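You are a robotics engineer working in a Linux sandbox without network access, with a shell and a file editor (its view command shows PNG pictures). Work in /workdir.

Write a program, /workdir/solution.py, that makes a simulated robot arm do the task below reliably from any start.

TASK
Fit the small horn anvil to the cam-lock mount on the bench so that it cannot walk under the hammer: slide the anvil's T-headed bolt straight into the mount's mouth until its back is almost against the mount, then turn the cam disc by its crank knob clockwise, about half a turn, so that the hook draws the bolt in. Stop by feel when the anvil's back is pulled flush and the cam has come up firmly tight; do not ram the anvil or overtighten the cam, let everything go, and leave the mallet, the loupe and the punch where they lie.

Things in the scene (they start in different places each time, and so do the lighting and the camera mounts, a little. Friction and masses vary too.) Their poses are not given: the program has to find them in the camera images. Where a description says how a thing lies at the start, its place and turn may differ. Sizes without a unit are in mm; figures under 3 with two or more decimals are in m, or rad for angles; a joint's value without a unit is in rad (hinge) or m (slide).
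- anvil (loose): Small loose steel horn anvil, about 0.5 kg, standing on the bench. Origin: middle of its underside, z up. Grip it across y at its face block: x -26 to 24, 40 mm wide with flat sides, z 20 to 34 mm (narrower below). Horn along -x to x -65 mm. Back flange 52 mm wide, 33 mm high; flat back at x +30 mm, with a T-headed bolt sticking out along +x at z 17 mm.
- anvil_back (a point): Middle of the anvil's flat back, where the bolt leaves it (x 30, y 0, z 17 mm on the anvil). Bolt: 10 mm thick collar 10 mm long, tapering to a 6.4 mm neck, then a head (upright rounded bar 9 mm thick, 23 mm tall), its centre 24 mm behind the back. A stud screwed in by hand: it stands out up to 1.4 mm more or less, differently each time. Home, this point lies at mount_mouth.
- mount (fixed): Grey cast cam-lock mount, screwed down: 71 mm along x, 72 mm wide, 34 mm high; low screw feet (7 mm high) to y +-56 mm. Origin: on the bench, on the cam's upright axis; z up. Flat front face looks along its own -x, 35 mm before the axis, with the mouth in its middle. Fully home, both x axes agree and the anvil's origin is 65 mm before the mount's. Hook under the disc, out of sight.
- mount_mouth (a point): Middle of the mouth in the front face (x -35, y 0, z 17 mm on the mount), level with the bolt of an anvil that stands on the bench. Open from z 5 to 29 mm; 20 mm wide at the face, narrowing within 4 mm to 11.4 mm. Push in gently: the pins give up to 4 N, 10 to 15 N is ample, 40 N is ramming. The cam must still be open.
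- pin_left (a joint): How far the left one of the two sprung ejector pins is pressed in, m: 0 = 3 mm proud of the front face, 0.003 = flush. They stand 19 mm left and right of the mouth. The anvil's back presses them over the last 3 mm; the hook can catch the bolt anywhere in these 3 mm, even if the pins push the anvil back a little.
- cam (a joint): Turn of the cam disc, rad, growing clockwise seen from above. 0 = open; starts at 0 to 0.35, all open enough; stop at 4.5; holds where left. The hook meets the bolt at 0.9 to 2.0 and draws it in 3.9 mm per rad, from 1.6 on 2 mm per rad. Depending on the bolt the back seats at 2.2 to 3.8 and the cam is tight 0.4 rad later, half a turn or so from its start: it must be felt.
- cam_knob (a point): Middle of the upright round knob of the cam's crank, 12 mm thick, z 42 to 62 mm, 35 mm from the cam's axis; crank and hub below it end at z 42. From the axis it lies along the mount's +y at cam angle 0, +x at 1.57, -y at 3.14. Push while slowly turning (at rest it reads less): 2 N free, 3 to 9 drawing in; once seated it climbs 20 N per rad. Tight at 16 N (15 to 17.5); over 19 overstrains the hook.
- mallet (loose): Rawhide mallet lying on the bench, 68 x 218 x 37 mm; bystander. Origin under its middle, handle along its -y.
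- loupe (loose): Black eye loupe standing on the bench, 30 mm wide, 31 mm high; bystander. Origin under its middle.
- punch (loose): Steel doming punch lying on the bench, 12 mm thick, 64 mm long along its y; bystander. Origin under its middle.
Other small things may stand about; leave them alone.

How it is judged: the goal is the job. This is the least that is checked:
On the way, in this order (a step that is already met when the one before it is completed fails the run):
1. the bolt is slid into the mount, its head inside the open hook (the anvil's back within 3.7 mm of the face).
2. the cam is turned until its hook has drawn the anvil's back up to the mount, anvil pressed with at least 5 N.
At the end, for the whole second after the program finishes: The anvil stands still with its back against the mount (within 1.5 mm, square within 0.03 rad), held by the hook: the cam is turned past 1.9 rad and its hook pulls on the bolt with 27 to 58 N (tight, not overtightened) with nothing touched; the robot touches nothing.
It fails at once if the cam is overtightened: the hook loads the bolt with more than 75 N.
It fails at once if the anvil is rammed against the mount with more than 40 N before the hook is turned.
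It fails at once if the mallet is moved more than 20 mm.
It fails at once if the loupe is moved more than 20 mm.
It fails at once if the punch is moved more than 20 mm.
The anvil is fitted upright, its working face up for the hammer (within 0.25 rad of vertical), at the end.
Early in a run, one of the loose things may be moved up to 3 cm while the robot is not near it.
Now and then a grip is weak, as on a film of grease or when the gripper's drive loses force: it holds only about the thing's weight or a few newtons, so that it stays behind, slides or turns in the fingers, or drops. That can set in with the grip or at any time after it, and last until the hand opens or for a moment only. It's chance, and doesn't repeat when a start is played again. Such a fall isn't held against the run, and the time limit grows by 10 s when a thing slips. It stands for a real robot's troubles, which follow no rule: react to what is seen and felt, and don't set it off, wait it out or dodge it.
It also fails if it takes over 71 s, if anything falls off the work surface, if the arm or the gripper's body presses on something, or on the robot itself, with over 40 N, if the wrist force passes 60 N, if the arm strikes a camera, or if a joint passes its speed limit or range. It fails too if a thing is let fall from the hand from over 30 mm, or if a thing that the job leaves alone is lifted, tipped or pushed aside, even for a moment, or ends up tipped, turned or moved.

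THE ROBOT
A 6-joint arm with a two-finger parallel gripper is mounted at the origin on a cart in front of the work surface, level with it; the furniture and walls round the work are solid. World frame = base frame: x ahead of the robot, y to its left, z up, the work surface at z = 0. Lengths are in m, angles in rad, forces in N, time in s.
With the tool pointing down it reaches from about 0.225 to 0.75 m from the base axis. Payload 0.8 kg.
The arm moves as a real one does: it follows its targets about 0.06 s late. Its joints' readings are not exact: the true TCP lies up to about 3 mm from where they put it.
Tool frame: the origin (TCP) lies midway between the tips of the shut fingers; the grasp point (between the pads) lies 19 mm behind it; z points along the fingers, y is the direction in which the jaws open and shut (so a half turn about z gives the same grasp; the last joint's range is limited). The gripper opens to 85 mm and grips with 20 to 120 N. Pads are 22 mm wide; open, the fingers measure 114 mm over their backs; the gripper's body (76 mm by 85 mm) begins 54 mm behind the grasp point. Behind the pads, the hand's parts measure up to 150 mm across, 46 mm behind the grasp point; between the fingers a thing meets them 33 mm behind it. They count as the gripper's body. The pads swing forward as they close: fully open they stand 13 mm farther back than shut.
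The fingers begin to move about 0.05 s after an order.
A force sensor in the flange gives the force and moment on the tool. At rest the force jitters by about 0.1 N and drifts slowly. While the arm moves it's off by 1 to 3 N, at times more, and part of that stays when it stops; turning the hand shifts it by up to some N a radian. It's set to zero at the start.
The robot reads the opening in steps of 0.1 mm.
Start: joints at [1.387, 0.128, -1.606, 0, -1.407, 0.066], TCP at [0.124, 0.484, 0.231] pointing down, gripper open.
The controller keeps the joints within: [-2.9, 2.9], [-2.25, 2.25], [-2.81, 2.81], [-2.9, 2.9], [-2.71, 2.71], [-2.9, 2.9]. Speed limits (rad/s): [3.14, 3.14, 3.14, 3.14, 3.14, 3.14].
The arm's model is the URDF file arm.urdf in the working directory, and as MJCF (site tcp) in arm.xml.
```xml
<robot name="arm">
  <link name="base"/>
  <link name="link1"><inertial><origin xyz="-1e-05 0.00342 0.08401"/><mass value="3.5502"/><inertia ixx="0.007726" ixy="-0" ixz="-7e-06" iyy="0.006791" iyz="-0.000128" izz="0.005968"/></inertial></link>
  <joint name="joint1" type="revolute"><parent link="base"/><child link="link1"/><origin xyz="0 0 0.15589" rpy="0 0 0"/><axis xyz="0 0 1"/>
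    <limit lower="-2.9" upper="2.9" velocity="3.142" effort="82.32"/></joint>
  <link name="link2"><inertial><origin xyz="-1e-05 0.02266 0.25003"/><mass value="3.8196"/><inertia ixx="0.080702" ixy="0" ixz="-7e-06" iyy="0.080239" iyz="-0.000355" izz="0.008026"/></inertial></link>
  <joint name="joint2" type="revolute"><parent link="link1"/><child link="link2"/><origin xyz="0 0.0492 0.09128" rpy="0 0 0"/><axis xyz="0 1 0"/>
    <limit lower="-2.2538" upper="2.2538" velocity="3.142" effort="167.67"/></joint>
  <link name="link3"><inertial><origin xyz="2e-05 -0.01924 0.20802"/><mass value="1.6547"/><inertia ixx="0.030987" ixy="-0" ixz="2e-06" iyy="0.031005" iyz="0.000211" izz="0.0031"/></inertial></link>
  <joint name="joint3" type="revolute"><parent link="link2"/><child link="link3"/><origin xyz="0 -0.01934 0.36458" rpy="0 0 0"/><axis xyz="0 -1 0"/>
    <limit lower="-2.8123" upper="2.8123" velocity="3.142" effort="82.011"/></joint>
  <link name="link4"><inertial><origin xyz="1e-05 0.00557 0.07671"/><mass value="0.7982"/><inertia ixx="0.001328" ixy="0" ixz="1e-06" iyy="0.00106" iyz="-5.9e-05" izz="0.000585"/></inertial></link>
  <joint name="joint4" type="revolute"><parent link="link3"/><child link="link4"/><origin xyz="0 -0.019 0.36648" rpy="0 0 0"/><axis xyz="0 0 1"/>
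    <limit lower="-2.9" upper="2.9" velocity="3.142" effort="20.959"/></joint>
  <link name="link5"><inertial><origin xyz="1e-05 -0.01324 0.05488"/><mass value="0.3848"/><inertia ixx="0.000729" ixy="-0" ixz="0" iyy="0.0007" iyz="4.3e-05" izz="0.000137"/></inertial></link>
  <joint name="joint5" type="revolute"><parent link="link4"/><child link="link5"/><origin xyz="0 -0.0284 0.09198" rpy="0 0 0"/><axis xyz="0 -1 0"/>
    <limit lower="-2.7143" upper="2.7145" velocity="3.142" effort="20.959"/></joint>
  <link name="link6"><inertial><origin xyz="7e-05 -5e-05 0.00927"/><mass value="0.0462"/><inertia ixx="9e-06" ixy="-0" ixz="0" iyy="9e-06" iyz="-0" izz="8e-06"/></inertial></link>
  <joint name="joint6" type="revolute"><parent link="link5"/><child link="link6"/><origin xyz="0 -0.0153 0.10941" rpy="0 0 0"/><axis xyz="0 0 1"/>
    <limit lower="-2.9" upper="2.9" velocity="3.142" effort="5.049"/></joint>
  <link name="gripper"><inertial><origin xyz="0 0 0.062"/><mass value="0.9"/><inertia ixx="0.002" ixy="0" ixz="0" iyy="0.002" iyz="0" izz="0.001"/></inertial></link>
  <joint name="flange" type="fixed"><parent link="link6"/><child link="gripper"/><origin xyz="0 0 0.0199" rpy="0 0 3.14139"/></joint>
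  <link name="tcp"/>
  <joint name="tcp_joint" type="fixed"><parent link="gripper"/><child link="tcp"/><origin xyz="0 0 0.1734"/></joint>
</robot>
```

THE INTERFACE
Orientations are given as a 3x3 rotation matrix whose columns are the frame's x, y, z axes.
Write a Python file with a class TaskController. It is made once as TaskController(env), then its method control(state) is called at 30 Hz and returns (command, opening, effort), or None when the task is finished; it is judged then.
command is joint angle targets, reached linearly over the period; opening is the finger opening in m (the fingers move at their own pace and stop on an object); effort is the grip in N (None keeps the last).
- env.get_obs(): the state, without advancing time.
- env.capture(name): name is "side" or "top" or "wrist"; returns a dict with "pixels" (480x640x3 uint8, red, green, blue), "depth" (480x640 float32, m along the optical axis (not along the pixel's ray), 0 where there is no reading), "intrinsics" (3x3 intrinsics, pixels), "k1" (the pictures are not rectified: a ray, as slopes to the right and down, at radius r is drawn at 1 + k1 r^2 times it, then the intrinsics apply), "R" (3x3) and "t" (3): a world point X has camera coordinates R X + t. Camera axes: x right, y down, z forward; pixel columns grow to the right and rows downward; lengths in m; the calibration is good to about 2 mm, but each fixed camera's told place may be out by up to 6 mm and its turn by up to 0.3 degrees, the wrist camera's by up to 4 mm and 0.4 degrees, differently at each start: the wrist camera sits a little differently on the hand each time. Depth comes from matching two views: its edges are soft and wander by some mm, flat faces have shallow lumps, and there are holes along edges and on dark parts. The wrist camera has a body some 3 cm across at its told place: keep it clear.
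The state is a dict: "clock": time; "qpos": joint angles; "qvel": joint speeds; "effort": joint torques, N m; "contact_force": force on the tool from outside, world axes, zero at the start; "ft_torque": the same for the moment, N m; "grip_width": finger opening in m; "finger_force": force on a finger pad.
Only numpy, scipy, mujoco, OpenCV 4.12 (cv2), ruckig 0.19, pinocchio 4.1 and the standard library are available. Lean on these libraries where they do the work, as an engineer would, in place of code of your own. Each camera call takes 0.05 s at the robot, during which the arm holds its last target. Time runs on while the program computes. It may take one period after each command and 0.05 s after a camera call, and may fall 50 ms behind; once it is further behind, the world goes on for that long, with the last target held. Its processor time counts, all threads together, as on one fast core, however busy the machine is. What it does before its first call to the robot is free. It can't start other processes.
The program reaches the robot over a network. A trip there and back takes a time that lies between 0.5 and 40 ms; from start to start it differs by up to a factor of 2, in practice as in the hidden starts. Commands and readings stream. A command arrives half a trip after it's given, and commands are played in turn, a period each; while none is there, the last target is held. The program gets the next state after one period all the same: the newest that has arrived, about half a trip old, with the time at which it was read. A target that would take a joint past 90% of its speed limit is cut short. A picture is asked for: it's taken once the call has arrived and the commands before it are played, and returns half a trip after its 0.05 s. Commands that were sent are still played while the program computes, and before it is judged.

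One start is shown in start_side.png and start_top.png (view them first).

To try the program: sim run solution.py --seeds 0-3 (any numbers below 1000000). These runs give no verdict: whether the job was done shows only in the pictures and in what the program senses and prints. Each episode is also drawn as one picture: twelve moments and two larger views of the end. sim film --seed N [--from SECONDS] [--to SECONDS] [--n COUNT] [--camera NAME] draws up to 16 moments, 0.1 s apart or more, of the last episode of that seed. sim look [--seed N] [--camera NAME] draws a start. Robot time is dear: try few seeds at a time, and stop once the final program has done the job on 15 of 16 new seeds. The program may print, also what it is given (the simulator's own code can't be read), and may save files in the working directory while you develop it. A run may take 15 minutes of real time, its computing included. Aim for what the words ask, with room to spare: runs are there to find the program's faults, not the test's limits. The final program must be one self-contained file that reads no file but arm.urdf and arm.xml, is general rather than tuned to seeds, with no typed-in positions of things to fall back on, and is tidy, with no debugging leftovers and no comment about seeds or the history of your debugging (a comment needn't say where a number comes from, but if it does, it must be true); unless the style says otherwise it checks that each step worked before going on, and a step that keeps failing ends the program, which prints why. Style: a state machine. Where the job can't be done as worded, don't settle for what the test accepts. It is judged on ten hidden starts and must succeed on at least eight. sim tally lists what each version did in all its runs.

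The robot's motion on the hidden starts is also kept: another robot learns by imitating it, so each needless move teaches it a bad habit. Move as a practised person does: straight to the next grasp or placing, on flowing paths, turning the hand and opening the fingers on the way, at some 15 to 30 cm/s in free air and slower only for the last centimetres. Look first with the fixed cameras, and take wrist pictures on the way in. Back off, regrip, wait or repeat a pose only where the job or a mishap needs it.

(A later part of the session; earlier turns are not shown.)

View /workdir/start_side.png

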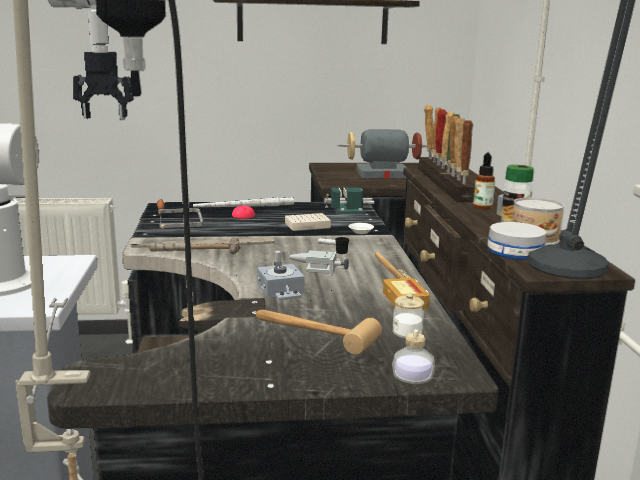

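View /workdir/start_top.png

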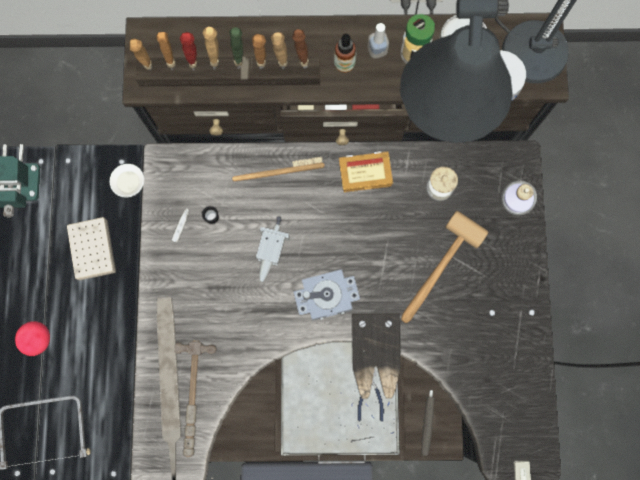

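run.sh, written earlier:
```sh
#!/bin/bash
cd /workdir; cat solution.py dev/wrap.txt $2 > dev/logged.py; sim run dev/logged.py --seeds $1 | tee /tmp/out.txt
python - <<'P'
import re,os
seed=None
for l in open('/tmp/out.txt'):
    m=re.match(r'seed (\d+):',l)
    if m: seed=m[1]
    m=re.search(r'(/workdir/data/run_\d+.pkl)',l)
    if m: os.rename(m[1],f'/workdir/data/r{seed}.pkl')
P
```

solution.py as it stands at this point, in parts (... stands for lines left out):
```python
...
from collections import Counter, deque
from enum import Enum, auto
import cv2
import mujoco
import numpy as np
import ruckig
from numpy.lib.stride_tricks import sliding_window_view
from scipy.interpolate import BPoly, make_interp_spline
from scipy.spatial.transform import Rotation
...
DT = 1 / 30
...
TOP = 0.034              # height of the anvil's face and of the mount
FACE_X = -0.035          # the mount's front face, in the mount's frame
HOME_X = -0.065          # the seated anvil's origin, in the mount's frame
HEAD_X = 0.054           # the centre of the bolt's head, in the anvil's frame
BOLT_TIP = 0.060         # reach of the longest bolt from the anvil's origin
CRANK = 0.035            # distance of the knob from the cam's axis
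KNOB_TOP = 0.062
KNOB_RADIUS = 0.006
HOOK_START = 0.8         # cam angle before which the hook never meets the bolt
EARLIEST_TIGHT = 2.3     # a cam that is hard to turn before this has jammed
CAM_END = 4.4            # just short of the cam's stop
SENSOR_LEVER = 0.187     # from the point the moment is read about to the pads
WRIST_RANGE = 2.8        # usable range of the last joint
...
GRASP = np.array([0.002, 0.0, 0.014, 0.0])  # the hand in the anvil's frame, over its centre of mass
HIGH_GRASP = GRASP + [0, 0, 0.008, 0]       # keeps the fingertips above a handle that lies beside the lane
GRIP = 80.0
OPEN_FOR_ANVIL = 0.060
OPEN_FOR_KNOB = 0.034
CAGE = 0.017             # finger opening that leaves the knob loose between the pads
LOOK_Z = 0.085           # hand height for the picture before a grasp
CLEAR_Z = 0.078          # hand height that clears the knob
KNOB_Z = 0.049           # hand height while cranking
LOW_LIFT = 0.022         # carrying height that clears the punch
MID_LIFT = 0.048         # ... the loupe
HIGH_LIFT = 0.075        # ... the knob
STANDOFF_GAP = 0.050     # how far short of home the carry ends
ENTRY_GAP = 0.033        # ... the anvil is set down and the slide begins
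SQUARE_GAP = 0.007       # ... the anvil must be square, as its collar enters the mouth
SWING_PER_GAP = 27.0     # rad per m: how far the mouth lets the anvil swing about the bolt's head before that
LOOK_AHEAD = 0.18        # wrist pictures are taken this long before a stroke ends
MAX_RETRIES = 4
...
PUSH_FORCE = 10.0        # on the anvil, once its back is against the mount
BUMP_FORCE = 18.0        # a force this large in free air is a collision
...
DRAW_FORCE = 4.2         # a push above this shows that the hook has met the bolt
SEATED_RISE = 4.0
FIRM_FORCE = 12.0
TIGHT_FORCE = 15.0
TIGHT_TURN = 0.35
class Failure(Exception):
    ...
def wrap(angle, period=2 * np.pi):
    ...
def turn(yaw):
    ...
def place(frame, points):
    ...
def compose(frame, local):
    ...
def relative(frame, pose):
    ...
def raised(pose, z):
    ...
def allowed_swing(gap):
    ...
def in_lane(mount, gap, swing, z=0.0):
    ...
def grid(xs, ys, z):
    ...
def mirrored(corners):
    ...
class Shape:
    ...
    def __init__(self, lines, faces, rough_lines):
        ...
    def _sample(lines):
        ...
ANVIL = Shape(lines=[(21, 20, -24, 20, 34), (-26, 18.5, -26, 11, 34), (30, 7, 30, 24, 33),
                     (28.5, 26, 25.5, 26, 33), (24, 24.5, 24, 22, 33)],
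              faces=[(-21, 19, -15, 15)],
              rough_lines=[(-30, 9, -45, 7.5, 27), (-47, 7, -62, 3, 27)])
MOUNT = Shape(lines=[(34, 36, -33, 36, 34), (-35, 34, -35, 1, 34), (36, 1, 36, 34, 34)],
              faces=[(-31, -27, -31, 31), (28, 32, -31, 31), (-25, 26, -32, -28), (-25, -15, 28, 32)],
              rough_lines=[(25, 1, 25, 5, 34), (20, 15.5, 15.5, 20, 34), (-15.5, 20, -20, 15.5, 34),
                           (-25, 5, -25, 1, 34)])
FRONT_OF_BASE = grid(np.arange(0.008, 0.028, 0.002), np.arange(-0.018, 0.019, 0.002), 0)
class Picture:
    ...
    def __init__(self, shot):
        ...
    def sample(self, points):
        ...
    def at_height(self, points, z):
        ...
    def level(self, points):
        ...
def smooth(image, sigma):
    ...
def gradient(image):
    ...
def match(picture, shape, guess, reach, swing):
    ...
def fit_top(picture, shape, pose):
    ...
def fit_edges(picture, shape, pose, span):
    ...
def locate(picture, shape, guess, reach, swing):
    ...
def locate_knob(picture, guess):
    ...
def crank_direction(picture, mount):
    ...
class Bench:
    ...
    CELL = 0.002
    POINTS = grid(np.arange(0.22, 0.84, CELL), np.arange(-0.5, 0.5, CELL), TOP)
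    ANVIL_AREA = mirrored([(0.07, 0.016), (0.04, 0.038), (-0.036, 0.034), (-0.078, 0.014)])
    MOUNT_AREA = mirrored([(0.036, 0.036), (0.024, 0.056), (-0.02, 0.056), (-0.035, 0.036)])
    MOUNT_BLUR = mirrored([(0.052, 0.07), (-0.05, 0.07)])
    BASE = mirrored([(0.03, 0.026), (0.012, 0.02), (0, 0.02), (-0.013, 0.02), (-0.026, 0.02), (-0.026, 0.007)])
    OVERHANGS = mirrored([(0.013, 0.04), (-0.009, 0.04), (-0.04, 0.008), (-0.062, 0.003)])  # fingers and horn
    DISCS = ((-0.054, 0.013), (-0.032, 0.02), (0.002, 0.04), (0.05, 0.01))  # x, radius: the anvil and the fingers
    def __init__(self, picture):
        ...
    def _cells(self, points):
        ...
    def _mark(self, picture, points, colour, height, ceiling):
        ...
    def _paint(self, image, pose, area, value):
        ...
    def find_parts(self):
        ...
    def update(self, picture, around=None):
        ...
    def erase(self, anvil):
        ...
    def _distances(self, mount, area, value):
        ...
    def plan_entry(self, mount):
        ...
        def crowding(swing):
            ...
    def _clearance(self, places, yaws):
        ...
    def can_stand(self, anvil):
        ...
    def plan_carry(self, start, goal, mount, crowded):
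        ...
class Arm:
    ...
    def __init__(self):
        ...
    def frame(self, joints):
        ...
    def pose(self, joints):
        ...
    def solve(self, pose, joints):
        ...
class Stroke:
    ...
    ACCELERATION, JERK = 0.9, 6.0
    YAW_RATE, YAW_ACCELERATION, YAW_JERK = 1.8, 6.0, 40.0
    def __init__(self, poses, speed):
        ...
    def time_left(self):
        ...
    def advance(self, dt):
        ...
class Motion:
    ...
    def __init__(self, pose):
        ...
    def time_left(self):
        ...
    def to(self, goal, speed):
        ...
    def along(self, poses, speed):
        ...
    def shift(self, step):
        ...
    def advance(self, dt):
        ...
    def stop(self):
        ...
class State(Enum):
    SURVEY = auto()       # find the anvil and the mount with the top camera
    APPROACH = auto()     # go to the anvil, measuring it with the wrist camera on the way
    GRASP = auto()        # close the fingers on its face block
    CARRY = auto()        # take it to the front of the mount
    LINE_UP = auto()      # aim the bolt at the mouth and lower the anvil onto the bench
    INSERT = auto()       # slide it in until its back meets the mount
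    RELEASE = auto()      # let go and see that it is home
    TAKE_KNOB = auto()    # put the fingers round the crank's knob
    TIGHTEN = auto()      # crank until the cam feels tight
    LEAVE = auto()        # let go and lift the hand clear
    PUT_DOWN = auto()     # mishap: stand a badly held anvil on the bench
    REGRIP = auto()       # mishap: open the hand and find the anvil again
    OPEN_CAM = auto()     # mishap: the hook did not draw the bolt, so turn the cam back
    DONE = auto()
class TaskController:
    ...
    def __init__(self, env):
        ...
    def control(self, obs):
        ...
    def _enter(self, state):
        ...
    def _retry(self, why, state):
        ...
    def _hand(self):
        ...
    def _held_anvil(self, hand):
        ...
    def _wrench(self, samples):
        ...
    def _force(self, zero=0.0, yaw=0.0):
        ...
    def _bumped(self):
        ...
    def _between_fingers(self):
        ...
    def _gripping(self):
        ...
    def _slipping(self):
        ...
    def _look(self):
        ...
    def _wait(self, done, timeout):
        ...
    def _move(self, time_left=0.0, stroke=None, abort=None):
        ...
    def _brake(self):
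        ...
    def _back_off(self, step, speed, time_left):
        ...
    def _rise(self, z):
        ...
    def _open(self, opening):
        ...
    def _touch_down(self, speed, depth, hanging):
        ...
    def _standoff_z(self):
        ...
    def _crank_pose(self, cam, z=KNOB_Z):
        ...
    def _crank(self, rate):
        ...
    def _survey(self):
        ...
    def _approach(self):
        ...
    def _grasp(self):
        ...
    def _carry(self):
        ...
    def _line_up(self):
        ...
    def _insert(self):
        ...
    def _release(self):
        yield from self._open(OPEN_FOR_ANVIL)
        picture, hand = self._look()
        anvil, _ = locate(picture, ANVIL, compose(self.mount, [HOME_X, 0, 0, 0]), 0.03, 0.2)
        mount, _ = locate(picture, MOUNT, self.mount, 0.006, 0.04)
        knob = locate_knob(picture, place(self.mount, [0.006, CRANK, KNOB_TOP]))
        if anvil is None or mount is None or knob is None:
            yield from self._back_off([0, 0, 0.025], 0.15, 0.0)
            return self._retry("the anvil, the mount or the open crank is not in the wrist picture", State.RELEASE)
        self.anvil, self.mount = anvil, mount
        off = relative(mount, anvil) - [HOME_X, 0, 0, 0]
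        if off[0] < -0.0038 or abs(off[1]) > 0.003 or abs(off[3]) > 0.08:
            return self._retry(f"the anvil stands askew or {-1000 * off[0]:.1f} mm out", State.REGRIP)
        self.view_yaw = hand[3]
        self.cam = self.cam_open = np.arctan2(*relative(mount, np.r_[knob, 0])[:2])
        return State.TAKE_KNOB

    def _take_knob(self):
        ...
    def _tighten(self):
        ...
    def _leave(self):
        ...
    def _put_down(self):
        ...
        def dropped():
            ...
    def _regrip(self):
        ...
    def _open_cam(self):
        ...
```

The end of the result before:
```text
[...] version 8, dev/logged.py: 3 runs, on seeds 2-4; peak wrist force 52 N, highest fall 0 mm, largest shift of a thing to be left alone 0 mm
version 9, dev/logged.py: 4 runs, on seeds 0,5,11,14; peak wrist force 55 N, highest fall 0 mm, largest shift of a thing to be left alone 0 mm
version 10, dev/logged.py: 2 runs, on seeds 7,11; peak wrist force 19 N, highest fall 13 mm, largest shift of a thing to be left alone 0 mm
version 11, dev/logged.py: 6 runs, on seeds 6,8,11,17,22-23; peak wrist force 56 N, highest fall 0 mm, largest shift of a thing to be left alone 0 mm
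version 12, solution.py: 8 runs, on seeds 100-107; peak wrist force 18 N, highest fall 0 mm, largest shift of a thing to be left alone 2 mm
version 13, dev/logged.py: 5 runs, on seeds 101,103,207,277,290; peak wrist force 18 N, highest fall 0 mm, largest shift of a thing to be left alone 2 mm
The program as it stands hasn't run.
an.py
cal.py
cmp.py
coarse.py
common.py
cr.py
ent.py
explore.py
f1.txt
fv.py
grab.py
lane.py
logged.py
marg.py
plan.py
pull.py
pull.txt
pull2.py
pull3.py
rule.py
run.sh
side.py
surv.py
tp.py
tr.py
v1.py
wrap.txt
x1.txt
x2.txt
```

```bash
cd /workdir && sed -n 305,750p solution.py
```

```bash
cd /workdir && dev/run.sh 101,103,317,326
```

```text


def crank_direction(picture, mount):
    """World direction of the dark crank across the bright cam disc."""
    angles = np.linspace(0, 2 * np.pi, 72, endpoint=False)
    spokes = np.c_[np.cos(angles), np.sin(angles), 0 * angles]
    colour, _ = picture.sample(mount[:3] + [0, 0, 0.038] + np.linspace(0.015, 0.022, 5)[:, None, None] * spokes)
    brightness = colour.mean((0, 2))
    darkness = np.maximum((np.median(brightness) + brightness.min()) / 2 - brightness, 0)
    return np.arctan2(*(darkness @ spokes)[1::-1])


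class Bench:
    """Map of the bench within the arm's reach: what stands on it, and where it ends."""
    CELL = 0.002
    POINTS = grid(np.arange(0.22, 0.84, CELL), np.arange(-0.5, 0.5, CELL), TOP)
    ANVIL_AREA = mirrored([(0.07, 0.016), (0.04, 0.038), (-0.036, 0.034), (-0.078, 0.014)])
    MOUNT_AREA = mirrored([(0.036, 0.036), (0.024, 0.056), (-0.02, 0.056), (-0.035, 0.036)])
    MOUNT_BLUR = mirrored([(0.052, 0.07), (-0.05, 0.07)])
    BASE = mirrored([(0.03, 0.026), (0.012, 0.02), (0, 0.02), (-0.013, 0.02), (-0.026, 0.02), (-0.026, 0.007)])
    OVERHANGS = mirrored([(0.013, 0.04), (-0.009, 0.04), (-0.04, 0.008), (-0.062, 0.003)])  # fingers and horn
    DISCS = ((-0.054, 0.013), (-0.032, 0.02), (0.002, 0.04), (0.05, 0.01))  # x, radius: the anvil and the fingers

    def __init__(self, picture):
        picture.level(self.POINTS[::4, ::4])
        self.picture = picture
        self.colour, height = picture.sample(self.POINTS)
        self.height = smooth(height, 1.2)
        self.void = ~(self.height > -0.012)
        self.blocked = np.zeros(self.void.shape, np.uint8)
        self.room = None  # distance from each cell to the nearest obstacle
        self._mark(picture, self.POINTS, self.colour, self.height, 0.15)

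    def _cells(self, points):
        index = np.rint((points[..., :2] - self.POINTS[0, 0, :2]) / self.CELL).astype(int)
        return tuple(np.clip(index[..., k], 0, self.POINTS.shape[k] - 1) for k in (0, 1))

    def _mark(self, picture, points, colour, height, ceiling):
        """The bench is grey, so on coloured things a height that could be a lump in the depth counts too."""
        red, green, blue = cv2.split(colour)
        brightest = cv2.max(cv2.max(red, green), blue)
        coloured = brightest - cv2.min(cv2.min(red, green), blue) > 0.3 * brightest + 5
        seen = (height > np.where(coloured, 0.008, 0.016)) & (height < ceiling)
        self.blocked[self._cells(picture.at_height(points[seen], height[seen]))] = 1

    def _paint(self, image, pose, area, value):
        cv2.fillConvexPoly(image, np.c_[self._cells(place(pose, area))[::-1]].astype(np.int32), value)

    def find_parts(self):
        """Rough poses of the anvil and the mount: the grey blobs of their height that fit their outlines best."""
        count, labels, stats, centres = cv2.connectedComponentsWithStats((self.height > 0.02).astype(np.uint8))
        anvils, mounts = [], []
        for i in range(1, count):
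            area = stats[i, cv2.CC_STAT_AREA] * self.CELL ** 2
            if not 0.0015 < area < 0.010:
                continue
            blob = labels == i
            colour = np.median(self.colour[blob], axis=0)
            if np.ptp(colour) > 0.3 * colour.max() or not 0.026 < np.percentile(self.height[blob], 70) < 0.046:
                continue
            guess = np.r_[self.POINTS[0, 0, :2] + centres[i, ::-1] * self.CELL, 0, 0]
            if area < 0.0046:
                anvils.append(match(self.picture, ANVIL, guess, 0.018, np.pi))
            if area > 0.0036:
                mounts.append(match(self.picture, MOUNT, guess, 0.018, np.pi / 4))
        anvil, anvil_score = max(anvils, key=lambda found: found[1], default=(None, 0))
        mount, mount_score = max(mounts, key=lambda found: found[1], default=(None, 0))
        if mount is not None:
            # The body is square; the open crank, which lies near the mount's +y, tells its front.
            by_crank = crank_direction(self.picture, mount) - np.pi / 2 + 0.17
            mount[3] = wrap(by_crank + wrap(mount[3] - by_crank, np.pi / 2))
        return anvil if anvil_score > 0.9 else None, mount if mount_score > 0.6 else None

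    def update(self, picture, around=None):
        """Add what a later picture shows standing on the bench (or just `around` a point), but not the robot."""
        if around is None:
            picture.level(self.POINTS[::4, ::4])
            points = self.POINTS
        else:
            row, column = self._cells(around)
            points = self.POINTS[max(row - 75, 0):row + 75, max(column - 75, 0):column + 75]
        colour, height = picture.sample(points)
        height = smooth(height, 1.2)
        robot = cv2.dilate((~(height < 0.045)).astype(np.uint8), np.ones((11, 11), np.uint8))
        self._mark(picture, points, colour, np.where(robot, np.nan, height), 0.045)

    def erase(self, anvil):
        """Take the anvil itself off the map."""
        self._paint(self.blocked, anvil, self.ANVIL_AREA, 0)

    def _distances(self, mount, area, value):
        """Distance from each cell to the nearest obstacle, with the mount's `area` set to `value`."""
        blocked = cv2.morphologyEx(self.blocked, cv2.MORPH_CLOSE, np.ones((3, 3), np.uint8))
        blocked = cv2.morphologyEx(blocked, cv2.MORPH_OPEN, np.ones((3, 3), np.uint8))
        self._paint(blocked, mount, area, value)
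        return cv2.distanceTransform(1 - blocked, cv2.DIST_L2, 5) * self.CELL

    def plan_entry(self, mount):
        """Whether something crowds the lane before the mouth, and the swing that keeps the anvil off it best."""
        room = self._distances(mount, self.MOUNT_BLUR, 0)

        def crowding(swing):
            poses = [in_lane(mount, gap, swing) for gap in np.linspace(0, ENTRY_GAP, 8)]
            return sum(weight * (np.maximum(1 - room[self._cells(place(pose, part))] / 0.014, 0) ** 2).sum()
                       for pose in poses for part, weight in ((self.BASE, 1.0), (self.OVERHANGS, 0.2)))

        return crowding(0.0) > 0, min(np.linspace(-0.35, 0.35, 9), key=lambda swing: crowding(swing) + 0.1 * abs(swing))

    def _clearance(self, places, yaws):
        heading = np.stack([np.cos(yaws), np.sin(yaws)], -1)
        return np.min([self.room[self._cells(places + x * heading)] - radius for x, radius in self.DISCS], axis=0)

    def can_stand(self, anvil):
        """Whether the anvil can be put down here."""
        feet = place(anvil, [[-0.02, -0.02, 0], [-0.02, 0.02, 0], [0, 0, 0]])
        return not self.void[self._cells(feet)].any() and self._clearance(anvil[:2], anvil[3]) > 0

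    def plan_carry(self, start, goal, mount, crowded):
        """A short curve for the anvil, as poses on the bench, and the lift it needs. Unless its end is crowded
        it goes low and round things if it can, so that a slipping anvil has little way to fall."""
        self.room = self._distances(mount, self.MOUNT_AREA, 1)
        chord = goal[:2] - start[:2]
        bulges = np.linspace(-0.9, 0.9, 19)
        first, second = (bulge.reshape(-1, 1) * [-chord[1], chord[0]] for bulge in np.meshgrid(bulges, bulges))
        controls = np.array([start[:2] + 0 * first, start[:2] + chord / 5 + first,
                             goal[:2] - chord / 5 + second, goal[:2] + 0 * second])
        along = np.linspace(0, 1, 31)
        paths = BPoly(controls[:, None], [0, 1])(along)
        yaws = start[3] + wrap(goal[3] - start[3]) * along
        clearance = self._clearance(paths, yaws[:, None])
        strides = np.linalg.norm(np.diff(paths, axis=0), axis=2)
        risk = 2 * self.void[self._cells(paths)] + 8 * np.maximum(1 - clearance / 0.022, 0) ** 2
        cost = (strides * (1 + risk[1:])).sum(0)
        # Keep 12 mm from everything, except near an end that lies closer than that to something.
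        near_ends = [clearance[end] - 0.003 + 0.1 * np.linalg.norm(paths - paths[end], axis=2) for end in (0, -1)]
        cost[(clearance < np.minimum(0.012, np.minimum(*near_ends))).any(0)] = np.inf
        if np.isfinite(cost.min()) and not crowded:
            return np.c_[paths[:, cost.argmin()], 0 * yaws, yaws], LOW_LIFT
        straight = np.c_[paths[:, len(cost) // 2], 0 * yaws, yaws]
        over_crank = any(np.linalg.norm(place(pose, [x, 0, 0]) - mount[:3]) < CRANK + 0.015 + radius
                         for pose in straight for x, radius in self.DISCS)
        return straight, HIGH_LIFT if over_crank else MID_LIFT


# ---------------------------------------------------------------- motion

class Arm:
    """Kinematics of the arm with the hand pointing down."""

    def __init__(self):
        self.model = mujoco.MjModel.from_xml_path("arm.xml")
        self.data = mujoco.MjData(self.model)
        self.site = self.model.site("tcp").id

    def frame(self, joints):
        self.data.qpos[:] = joints
        mujoco.mj_kinematics(self.model, self.data)
        return self.data.site_xpos[self.site].copy(), self.data.site_xmat[self.site].reshape(3, 3).copy()

    def pose(self, joints):
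        position, rotation = self.frame(joints)
        return np.r_[position, np.arctan2(rotation[1, 0], rotation[0, 0])]

    def solve(self, pose, joints):
        wanted = turn(pose[3]) * [1, -1, -1]
        jacobian = np.zeros((6, 6))
        for _ in range(3):
            position, rotation = self.frame(joints)
            mujoco.mj_comPos(self.model, self.data)
            mujoco.mj_jacSite(self.model, self.data, jacobian[:3], jacobian[3:], self.site)
            error = np.r_[pose[:3] - position, Rotation.from_matrix(wanted @ rotation.T).as_rotvec()]
            joints = joints + np.linalg.solve(jacobian.T @ jacobian + 1e-6 * np.eye(6), jacobian.T @ error)
        return joints


class Stroke:
    """A jerk-limited displacement of the hand from rest to rest, along a line or through a row of poses."""
    ACCELERATION, JERK = 0.9, 6.0
    YAW_RATE, YAW_ACCELERATION, YAW_JERK = 1.8, 6.0, 40.0

    def __init__(self, poses, speed):
        poses = np.asarray(poses) - poses[0]
        strides = np.linalg.norm(np.diff(poses[:, :3], axis=0), axis=1) + 1e-7
        length, angle = strides.sum(), abs(poses[-1, 3]) + 1e-7
        self.curve = make_interp_spline(np.r_[0, strides.cumsum()] / length, poses, k=min(3, len(poses) - 1))
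        request = ruckig.InputParameter(1)
        request.target_position = [1.0]
        request.max_velocity = [min(speed / length, self.YAW_RATE / angle, 10)]
        request.max_acceleration = [min(self.ACCELERATION / length, self.YAW_ACCELERATION / angle, 100)]
        request.max_jerk = [min(self.JERK / length, self.YAW_JERK / angle, 1000)]
        self.profile = ruckig.Trajectory(1)
        ruckig.Ruckig(1).calculate(request, self.profile)
        self.time = 0.0

    @property
    def time_left(self):
        return self.profile.duration - self.time

    def advance(self, dt):
        before = self.curve(self.profile.at_time(self.time)[0][0])
        self.time = min(self.time + dt, self.profile.duration)
        return self.curve(self.profile.at_time(self.time)[0][0]) - before


class Motion:
    """The commanded pose of the hand. Strokes that overlap in time add up, which rounds the corners."""

    def __init__(self, pose):
        self.pose, self.goal = pose.copy(), pose.copy()
        self.strokes = []

    @property
    def time_left(self):
        return max((stroke.time_left for stroke in self.strokes), default=0.0)

    def to(self, goal, speed):
        return self.along(np.array([self.goal, goal]), speed)

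    def along(self, poses, speed):
        self.strokes.append(Stroke(poses, speed))
        self.goal = self.goal + poses[-1] - poses[0]
        return self.strokes[-1]

    def shift(self, step):
        self.pose, self.goal = self.pose + step, self.goal + step

    def advance(self, dt):
        self.pose = self.pose + sum(stroke.advance(dt) for stroke in self.strokes)
        self.strokes = [stroke for stroke in self.strokes if stroke.time_left > 1e-9]

    def stop(self):
        self.strokes, self.goal = [], self.pose.copy()


# ---------------------------------------------------------------- the job

class State(Enum):
    SURVEY = auto()       # find the anvil and the mount with the top camera
    APPROACH = auto()     # go to the anvil, measuring it with the wrist camera on the way
    GRASP = auto()        # close the fingers on its face block
    CARRY = auto()        # take it to the front of the mount
    LINE_UP = auto()      # aim the bolt at the mouth and lower the anvil onto the bench
    INSERT = auto()       # slide it in until its back meets the mount
    RELEASE = auto()      # let go and see that it is home
    TAKE_KNOB = auto()    # put the fingers round the crank's knob
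    TIGHTEN = auto()      # crank until the cam feels tight
    LEAVE = auto()        # let go and lift the hand clear
    PUT_DOWN = auto()     # mishap: stand a badly held anvil on the bench
    REGRIP = auto()       # mishap: open the hand and find the anvil again
    OPEN_CAM = auto()     # mishap: the hook did not draw the bolt, so turn the cam back
    DONE = auto()


class TaskController:
    """State machine. Each state is a generator that yields once per period and returns the next state."""

    def __init__(self, env):
        self.env = env
        self.arm = Arm()
        self.tries = Counter()
        self.wrenches = deque(maxlen=12)
        self.opening = OPEN_FOR_ANVIL
        self.pace = 1.0
        self.obs = self.joints = self.motion = self.bench = None
        self.camera = None                # the wrist camera's told rotation and place on the hand
        self.camera_error = np.zeros(3)   # how far it really sits from there, in the hand's level axes
        self.anvil = self.mount = None    # latest estimates
        self.path = self.lift = None      # the latest carry
        self.crowded = self.swing = None  # whether something lies near the lane, and the entry that avoids it
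        self.grasp = self.hold = GRASP    # the hand in the anvil's frame: as planned, and as last seen
        self.bench_load = 0.0             # how much of the anvil's weight the bench takes in the slide
        self.unloaded = None              # sensor reading with nothing in the hand
        self.hanging = None               # sensor reading with the anvil hanging in the hand
        self.view_yaw = None              # the hand's yaw when it saw the mount, until a second view is used
        self.cam = self.cam_open = None   # the hand's angle round the cam: now, and with the cam open
        self._enter(State.SURVEY)

    def control(self, obs):
        self.obs = obs
        self.wrenches.append(np.r_[obs["contact_force"], obs["ft_torque"]])
        if self.motion is None:
            self.joints = np.array(obs["qpos"])
            self.motion = Motion(self.arm.pose(self.joints))
        while self.state is not State.DONE:
            try:
                next(self.routine)
            except StopIteration as finished:
                self._enter(finished.value)
            except Failure as failure:
                print(f"FAILED in {self.state.name}: {failure}")
                self._enter(State.DONE)
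            else:
                self.motion.advance(DT * self.pace)
                self.joints = self.arm.solve(self.motion.pose, self.joints)
                return self.joints, self.opening, GRIP
        return None

    def _enter(self, state):
        self.state = state
        self.routine = None if state is State.DONE else getattr(self, "_" + state.name.lower())()

    def _retry(self, why, state):
        """Go to `state` after a mishap, unless this step keeps failing."""
        self.tries[self.state] += 1
        if self.tries[self.state] > MAX_RETRIES:
            raise Failure(f"{why}, after {MAX_RETRIES} retries")
        print(f"{self.obs['clock']:.1f} s, {self.state.name}: {why}; going to {state.name}")
        return state

    # ---- senses

    def _hand(self):
        return self.arm.pose(self.obs["qpos"])

    def _held_anvil(self, hand):
        return compose(hand, relative(self.hold, np.zeros(4)))

    def _wrench(self, samples):
        return np.mean(list(self.wrenches)[-samples:], axis=0)

    def _force(self, zero=0.0, yaw=0.0):
        """Force on the fingertips since the reading `zero`, in axes turned by `yaw`. Its level part is taken
        from the moment, which drifts far less than the force reading does."""
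        wrench = self.wrenches[-1] - zero
        return np.array([-wrench[4] / SENSOR_LEVER, wrench[3] / SENSOR_LEVER, wrench[2]]) @ turn(yaw)

    def _bumped(self):
        return np.linalg.norm(self._force()) > BUMP_FORCE

    def _between_fingers(self):
        return 0.036 < self.obs["grip_width"] < 0.044

    def _gripping(self):
        return self._between_fingers() and self.obs["finger_force"] > GRIP / 2

    def _slipping(self):
        """Whether the grip has given way; until it does, the anvil's estimate follows the hand."""
        if self._gripping():
            self.anvil = self._held_anvil(self._hand())
        return not self._gripping()

    def _look(self):
        """A wrist picture and the hand's pose when it was taken."""
        picture = Picture(self.env.capture("wrist"))
        rotation = picture.R.T @ self.camera[0]
        hand = np.r_[picture.eye - rotation @ self.camera[1], np.arctan2(rotation[1, 0], rotation[0, 0])]
        picture.eye += turn(hand[3]) @ self.camera_error
        return picture, hand

    # ---- pieces of motion

    def _wait(self, done, timeout):
        deadline = self.obs["clock"] + timeout
        while not done() and self.obs["clock"] < deadline:
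            yield
        return done()

    def _move(self, time_left=0.0, stroke=None, abort=None):
        """Move on until only `time_left` of a stroke (or of all of them) remains. On a bump, or when `abort`
        says so, stop and return False."""
        while (stroke or self.motion).time_left > time_left + 1e-9:
            if self._bumped():
                self.motion = Motion(self._hand())
                yield from self._wait(lambda: not self._bumped(), 0.5)
                return False
            if abort and abort():
                yield from self._brake()
                return False
            yield
        return True

    def _brake(self):
        for pace in (0.8, 0.6, 0.4, 0.2):
            self.pace = pace
            yield
        self.motion.stop()
        self.pace = 1.0

    def _back_off(self, step, speed, time_left):
        """Move out of a contact, until only `time_left` of the stroke remains."""
        stroke = self.motion.to(self.motion.goal + np.r_[step, 0], speed)
        while stroke.time_left > time_left + 1e-9:
            yield

    def _rise(self, z):
        """Lift the hand to z if it is lower; returns when the next stroke may overlap the rest of the way."""
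        if self.motion.goal[2] < z - 0.002:
            yield from self._back_off([0, 0, z - self.motion.goal[2]], 0.2, 0.3)

    def _open(self, opening):
        self.opening = opening
        if not (yield from self._wait(lambda: self.obs["grip_width"] > opening - 0.01, 1.5)):
            raise Failure("the fingers do not open")

    def _touch_down(self, speed, depth, hanging):
        """Lower the hand by at most `depth` until the bench takes most of the anvil's weight."""
        for _ in range(int(depth / (speed * DT)) + 3):
            if self.wrenches[-1][2] - hanging > 3.0:
                self.motion.shift([0, 0, self._hand()[2] - 0.0002 - self.motion.goal[2], 0])
                return True
            self.motion.shift([0, 0, -speed * DT, 0])
            yield
        return False

    def _standoff_z(self):
        return self.grasp[2] + (MID_LIFT if self.crowded else LOW_LIFT)

    def _crank_pose(self, cam, z=KNOB_Z):
        """The hand on the knob's circle, with its pads across the knob's way as far as the wrist allows."""
        pose = compose(self.mount, [CRANK * np.sin(cam), CRANK * np.cos(cam), 0, np.pi / 2 - cam])
        return np.r_[pose[:2], z, max(pose[3], self.joints[0] - WRIST_RANGE)]

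    def _crank(self, rate):
        """Crank for one period; one pad pushes the knob. Returns the cam's angle and the push along the
        knob's circle. The push comes from the pad, as the wrist sensor drifts while the hand turns."""
        self.cam += rate * DT
        self.motion.shift(self._crank_pose(self.cam) - self.motion.goal)
        yield
        hand, side = self._hand(), np.sign(rate)
        axis = relative(hand, self.mount)
        pad = side * self.obs["grip_width"] / 2 - axis[1]  # from the cam's axis to the pushing pad's plane
        lag = np.arcsin(np.clip((pad - side * KNOB_RADIUS) / CRANK, -1, 1))
        angle = self.cam + wrap(self.mount[3] + np.pi / 2 - hand[3] - lag - self.cam)
        pressure = 2 * self.obs["finger_force"]  # the reading is the mean of the two pads
        friction = self._force(self.unloaded, hand[3])[0]
        return angle, pressure * np.cos(lag) - side * friction * pad / CRANK

    # ---- the states

    def _survey(self):
        position, rotation = self.arm.frame(self.obs["qpos"])
        wrist = Picture(self.env.capture("wrist"))
        self.camera = wrist.R @ rotation, (wrist.eye - position) @ rotation
        self.bench = Bench(Picture(self.env.capture("top")))
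        self.anvil, self.mount = self.bench.find_parts()
        if self.anvil is None or self.mount is None:
            yield
            return self._retry("the top camera does not show both the anvil and the mount", State.SURVEY)
        self.anvil[3] = wrap(self.anvil[3])
        if abs(self.anvil[3] - np.arctan2(self.anvil[1], self.anvil[0])) > WRIST_RANGE:
            raise Failure("the anvil is turned too far for the wrist")
        self.bench.erase(self.anvil)
        self.grasp = HIGH_GRASP if self.bench.plan_entry(self.mount)[0] else GRASP
        self.motion.to(raised(compose(self.anvil, self.grasp), LOOK_Z), 0.3)
        return State.APPROACH
```

```text
seed 101: ran (19.18 s)
  peaks (forces smoothed over 0.04 s; joint_speed as a share of its limit): {'wrist_N': 18.74, 'joint_speed': 0.52}
  printed:
    4.0 s, CARRY: the grip gave way, or the anvil bumped; going to PUT_DOWN
      after release [-66.618, 0.851, -0.336, -0.004] cam 0.034 hold [1.276, -0.076, 19.333, -0.002] lift 0.075 crowded True -0.35 load 3.5
      camera error [1.3 0.1 0. ]
    cam tight at 2.92 rad with 15.3 N on the knob
    done: gap 0.5 mm, 0.002 rad off square
     APPROACH@0.0 GRASP@3.4 CARRY@3.6 PUT_DOWN@4.0 REGRIP@4.0 APPROACH@4.4 GRASP@5.0 CARRY@5.2 LINE_UP@7.4 INSERT@8.6 RELEASE@10.8 TAKE_KNOB@11.0 TIGHTEN@13.3 LEAVE@16.9 DONE@17.7
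    /workdir/data/run_503688612.pkl
seed 103: ran (17.99 s)
  peaks (forces smoothed over 0.04 s; joint_speed as a share of its limit): {'wrist_N': 18.05, 'joint_speed': 0.51}
  printed:
      after release [-66.287, 0.648, -0.353, -0.001] cam 0.246 hold [1.926, 1.312, 20.66, 0.002] lift 0.075 crowded True -0.35 load 3.5
      camera error [1.  1.8 0. ]
    cam tight at 3.42 rad with 13.2 N on the knob
    done: gap 0.1 mm, -0.000 rad off square
     APPROACH@0.0 GRASP@3.4 CARRY@3.6 LINE_UP@6.1 INSERT@7.3 RELEASE@9.6 TAKE_KNOB@9.8 TIGHTEN@12.0 LEAVE@15.7 DONE@16.5
    /workdir/data/run_680097840.pkl
seed 317: ran (17.78 s)
  peaks (forces smoothed over 0.04 s; joint_speed as a share of its limit): {'wrist_N': 19.15, 'joint_speed': 0.52}
  printed:
      after release [-66.604, 1.167, -0.277, -0.008] cam 0.119 hold [1.8, -0.232, 21.535, -0.002] lift 0.048 crowded True -0.35 load 3.5
      camera error [ 1.5 -0.   0. ]
    cam tight at 3.63 rad with 15.5 N on the knob
    done: gap 0.8 mm, 0.001 rad off square
     APPROACH@0.0 GRASP@3.3 CARRY@3.5 LINE_UP@5.1 INSERT@6.3 RELEASE@8.5 TAKE_KNOB@8.7 TIGHTEN@10.9 LEAVE@15.5 DONE@16.3
    /workdir/data/run_565520621.pkl
seed 326: ran (19.39 s)
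  peaks (forces smoothed over 0.04 s; joint_speed as a share of its limit): {'wrist_N': 20.0, 'joint_speed': 0.51}
  printed:
      after release [-65.739, 0.281, -0.991, 0.002] cam 0.326 hold [2.253, 2.495, 20.804, 0.0] lift 0.075 crowded True -0.35 load 3.5
      camera error [0.4 3.2 0. ]
    cam tight at 2.92 rad with 15.2 N on the knob
    done: gap 0.3 mm, -0.003 rad off square
     APPROACH@0.0 GRASP@3.4 CARRY@3.6 LINE_UP@5.7 INSERT@7.0 RELEASE@10.1 TAKE_KNOB@10.2 TIGHTEN@12.3 LEAVE@17.1 DONE@17.9
    /workdir/data/run_942963938.pkl
seed 101 drawn, picture: /workdir/pics/film_47_101.png
seed 103 drawn, picture: /workdir/pics/film_47_103.png
seed 317 drawn, picture: /workdir/pics/film_47_317.png
seed 326 drawn, picture: /workdir/pics/film_47_326.png
4 run
```

```bash
cd /workdir && sim tally | tail -3
```

View /workdir/pics/film_47_101.png

```text
version 13, dev/logged.py: 5 runs, on seeds 101,103,207,277,290; peak wrist force 18 N, highest fall 0 mm, largest shift of a thing to be left alone 2 mm
version 14, dev/logged.py: 4 runs, on seeds 101,103,317,326; peak wrist force 20 N, highest fall 0 mm, largest shift of a thing to be left alone 0 mm
The program as it stands hasn't run.
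```

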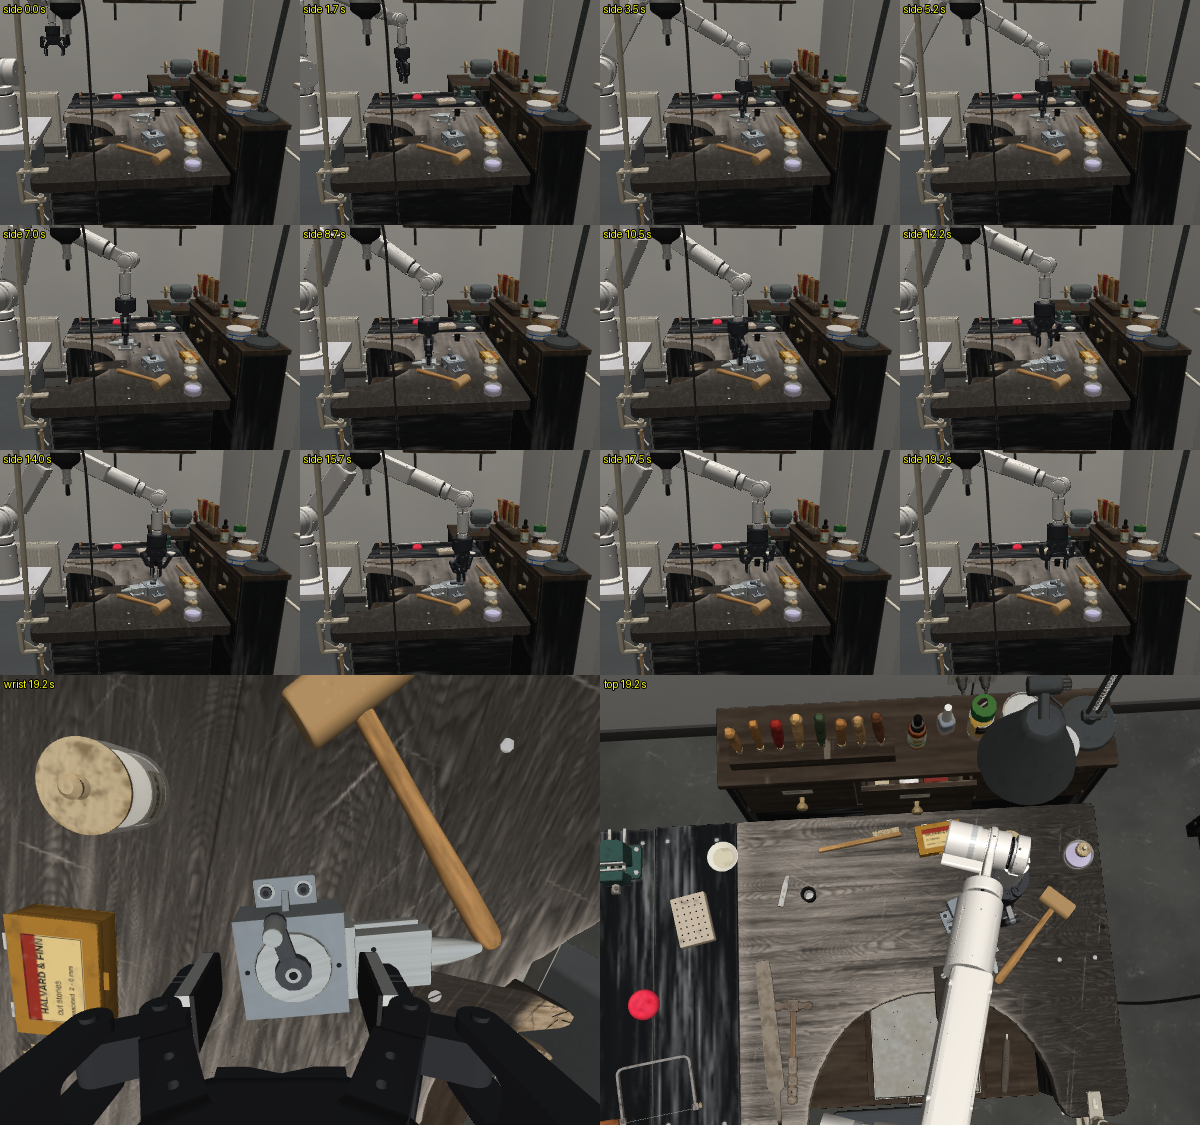

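```bash
cd /workdir && dev/run.sh 207,237,211; sim tally | tail -2
```

```text
seed 207: stopped at 50.13 s: the program stopped with an error, or used up its computing time (50.13 s)
  peaks (forces smoothed over 0.04 s; joint_speed as a share of its limit): {'wrist_N': 24.94, 'joint_speed': 0.42}
  printed:
    Traceback (most recent call last):
      File "/workdir/dev/logged.py", line 1035, in control
        f=f'/workdir/data/run_{s.id}.pkl'; pickle.dump((s.log,s.shots),open(f,'wb')); print(s.line); print(f)
                                           ~~~~~~~~~~~^^^^^^^^^^^^^^^^^^^^^^^^^^^^^^
    OSError: [Errno 27] File too large
    8.8 s, RELEASE: the anvil stands askew or 7.3 mm out; going to REGRIP
    11.4 s, INSERT: the bolt stuck 7 mm short; going to LINE_UP
    11.4 s, LINE_UP: the anvil has slipped in the fingers; going to PUT_DOWN
    19.8 s, RELEASE: the anvil stands askew or 7.1 mm out; going to REGRIP
    22.5 s, INSERT: the bolt stuck 7 mm short; going to PUT_DOWN
    30.2 s, RELEASE: the anvil stands askew or 7.3 mm out; going to REGRIP
    32.7 s, INSERT: the bolt stuck 7 mm short; going to PUT_DOWN
    40.1 s, RELEASE: the anvil stands askew or 7.2 mm out; going to REGRIP
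    42.5 s, INSERT: the bolt stuck 7 mm short; going to PUT_DOWN
    FAILED in RELEASE: the anvil stands askew or 7.3 mm out, after 4 retries
seed 237: ran (16.96 s)
  peaks (forces smoothed over 0.04 s; joint_speed as a share of its limit): {'wrist_N': 16.58, 'joint_speed': 0.52}
  printed:
      after release [-66.837, 1.145, -0.229, -0.001] cam 0.109 hold [1.673, -0.198, 11.809, 0.002] lift 0.022 crowded False 0.0 load 3.5
      camera error [1.1 0.  0. ]
    cam tight at 3.55 rad with 13.5 N on the knob
    done: gap 0.8 mm, 0.003 rad off square
     APPROACH@0.0 GRASP@3.5 CARRY@3.7 LINE_UP@5.6 INSERT@6.6 RELEASE@8.3 TAKE_KNOB@8.5 TIGHTEN@10.8 LEAVE@14.7 DONE@15.5
    /workdir/data/run_607603496.pkl
seed 211: ran (17.76 s)
  peaks (forces smoothed over 0.04 s; joint_speed as a share of its limit): {'wrist_N': 15.52, 'joint_speed': 0.52}
  printed:
      after release [-67.666, -0.537, -0.341, 0.002] cam 0.022 hold [2.671, -0.782, 12.639, 0.002] lift 0.022 crowded False 0.0 load 3.5
      camera error [-2.3 -0.4  0. ]
    cam tight at 3.89 rad with 12.9 N on the knob
    done: gap 0.8 mm, -0.002 rad off square
     APPROACH@0.0 GRASP@3.6 CARRY@3.8 LINE_UP@5.8 INSERT@6.8 RELEASE@8.5 TAKE_KNOB@8.7 TIGHTEN@11.0 LEAVE@15.5 DONE@16.3
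    /workdir/data/run_537961648.pkl
seed 207 drawn, picture: /workdir/pics/film_50_207.png
seed 211 drawn, picture: /workdir/pics/film_50_211.png
seed 237 drawn, picture: /workdir/pics/film_50_237.png
3 run
version 14, dev/logged.py: 7 runs, on seeds 101,103,207,211,237,317,326; peak wrist force 25 N, highest fall 1 mm, largest shift of a thing to be left alone 0 mm
The program as it stands hasn't run.
```

View /workdir/pics/film_50_207.png

```bash
cd /workdir && sim film --seed 207 --from 7.5 --to 12 --n 16 --camera wrist
```

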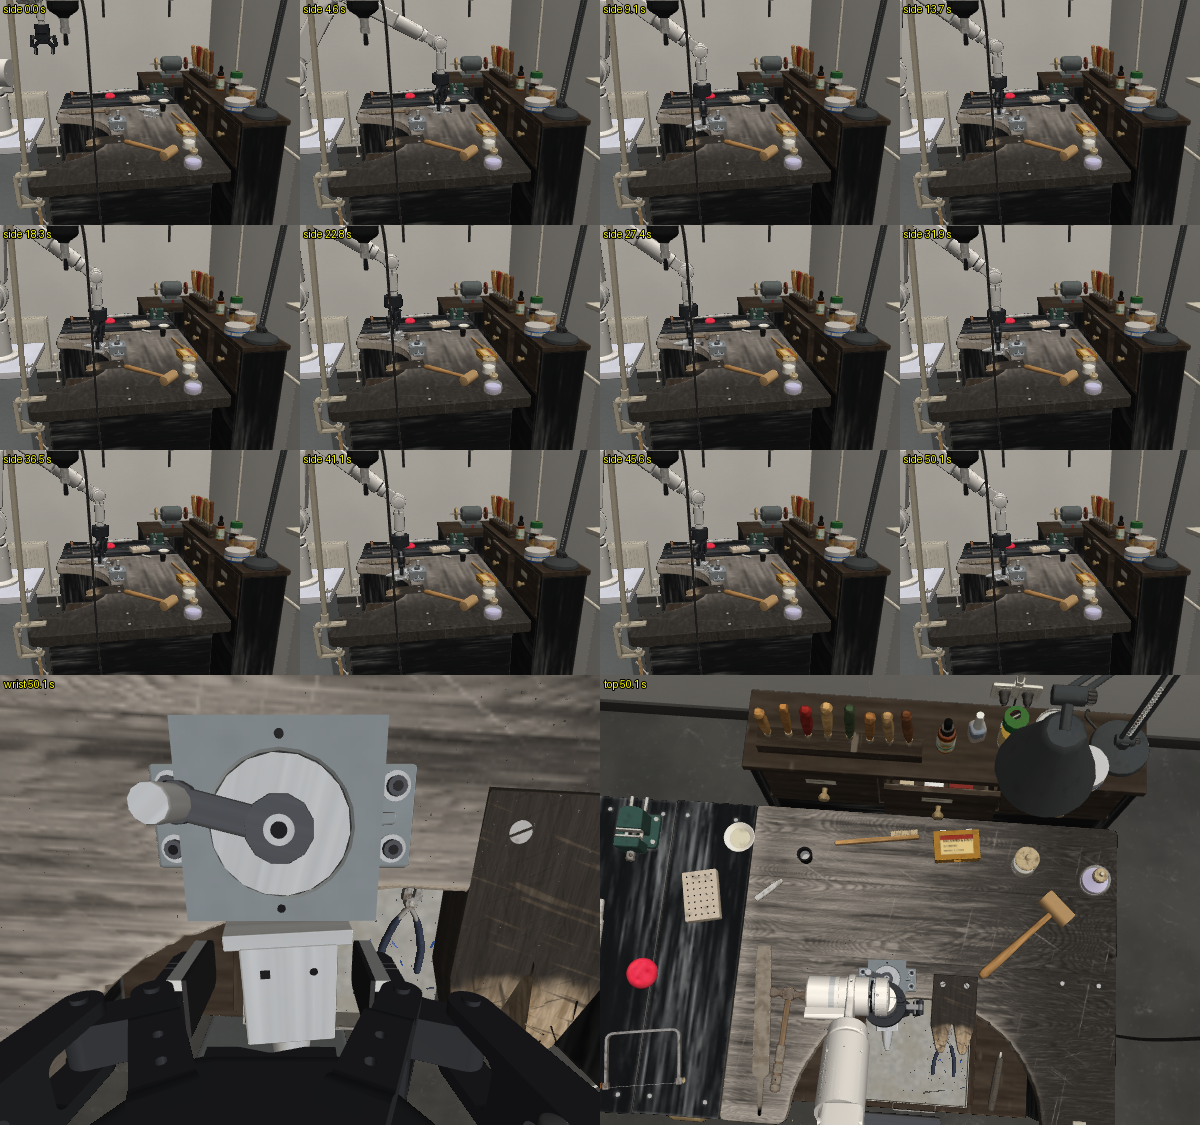

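```text
picture: /workdir/pics/part_3_207.png
```

View /workdir/pics/part_3_207.png

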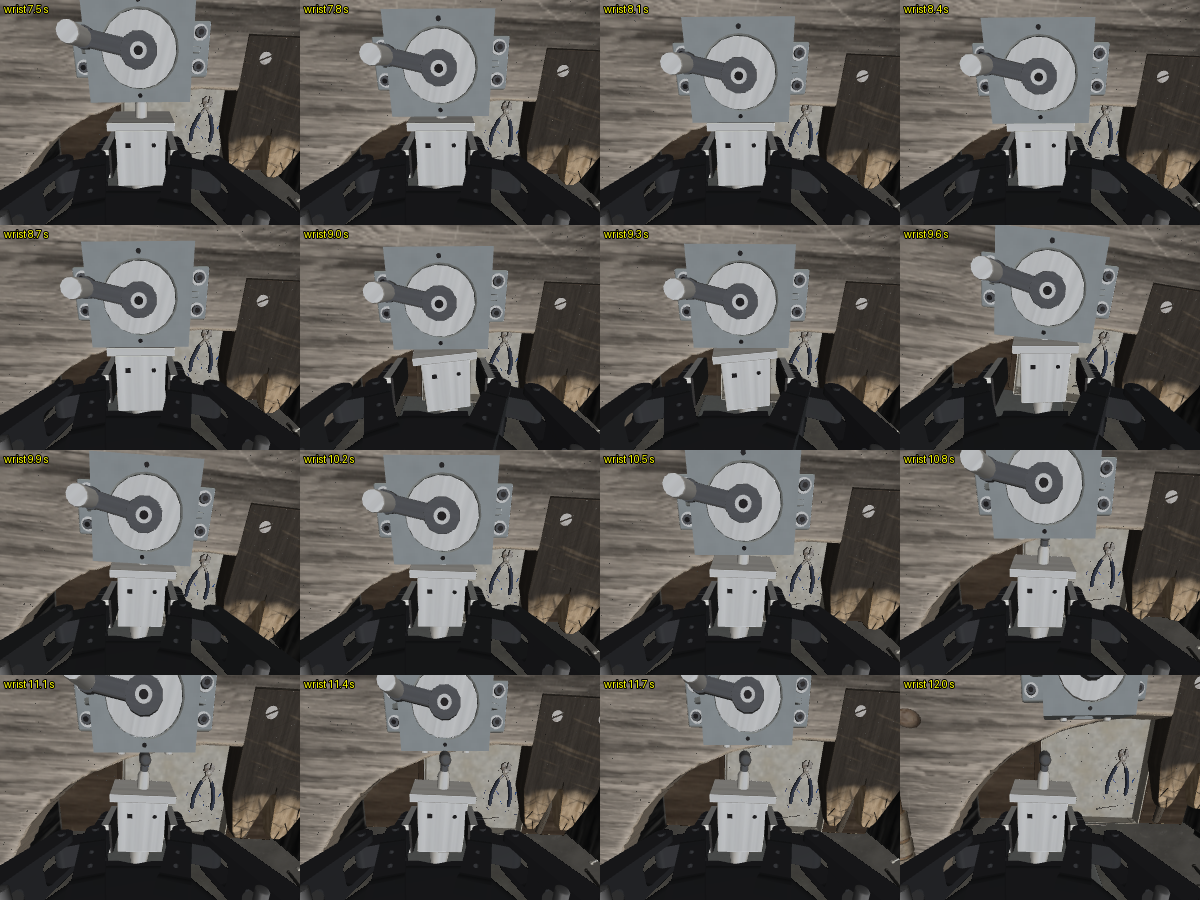

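```bash
cd /workdir && python - <<'P'
s=open('solution.py').read()
old="""        anvil, _ = locate(picture, ANVIL, compose(self.mount, [HOME_X, 0, 0, 0]), 0.03, 0.2)
"""
new="""        anvil, slope = locate(picture, ANVIL, compose(self.mount, [HOME_X, 0, 0, 0]), 0.03, 0.2)
"""
assert s.count(old)==1; s=s.replace(old,new)
old="""        if off[0] < -0.0038 or abs(off[1]) > 0.003 or abs(off[3]) > 0.08:
            return"""
new="""        home = off[0] > -0.0038 and abs(off[1]) < 0.003 and abs(off[3]) < 0.08
        # Beyond the bench's edge the anvil sags and hangs by its bolt, and only the hook can draw it up.
        hangs = off[0] > -0.010 and slope[0] > 0.08
        if not home and not hangs:
            return"""
assert s.count(old)==1; s=s.replace(old,new)
open('solution.py','w').write(s)
P
dev/run.sh 207
```

```text
seed 207: ran (18.31 s)
  peaks (forces smoothed over 0.04 s; joint_speed as a share of its limit): {'wrist_N': 14.49, 'joint_speed': 0.53}
  printed:
      after release [-71.721, -0.577, -4.781, 0.015] cam 0.234 hold [2.146, -2.531, 12.571, -0.006] lift 0.022 crowded False 0.0 load 0.0
      camera error [-4.4 -2.4  0. ]
    cam tight at 4.18 rad with 13.0 N on the knob
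    done: gap 0.4 mm, -0.006 rad off square
     APPROACH@0.0 GRASP@3.6 CARRY@3.8 LINE_UP@6.0 INSERT@6.9 RELEASE@8.7 TAKE_KNOB@8.9 TIGHTEN@11.1 LEAVE@16.0 DONE@16.8
    /workdir/data/run_703570532.pkl
seed 207 drawn, picture: /workdir/pics/film_51_207.png
1 run
```

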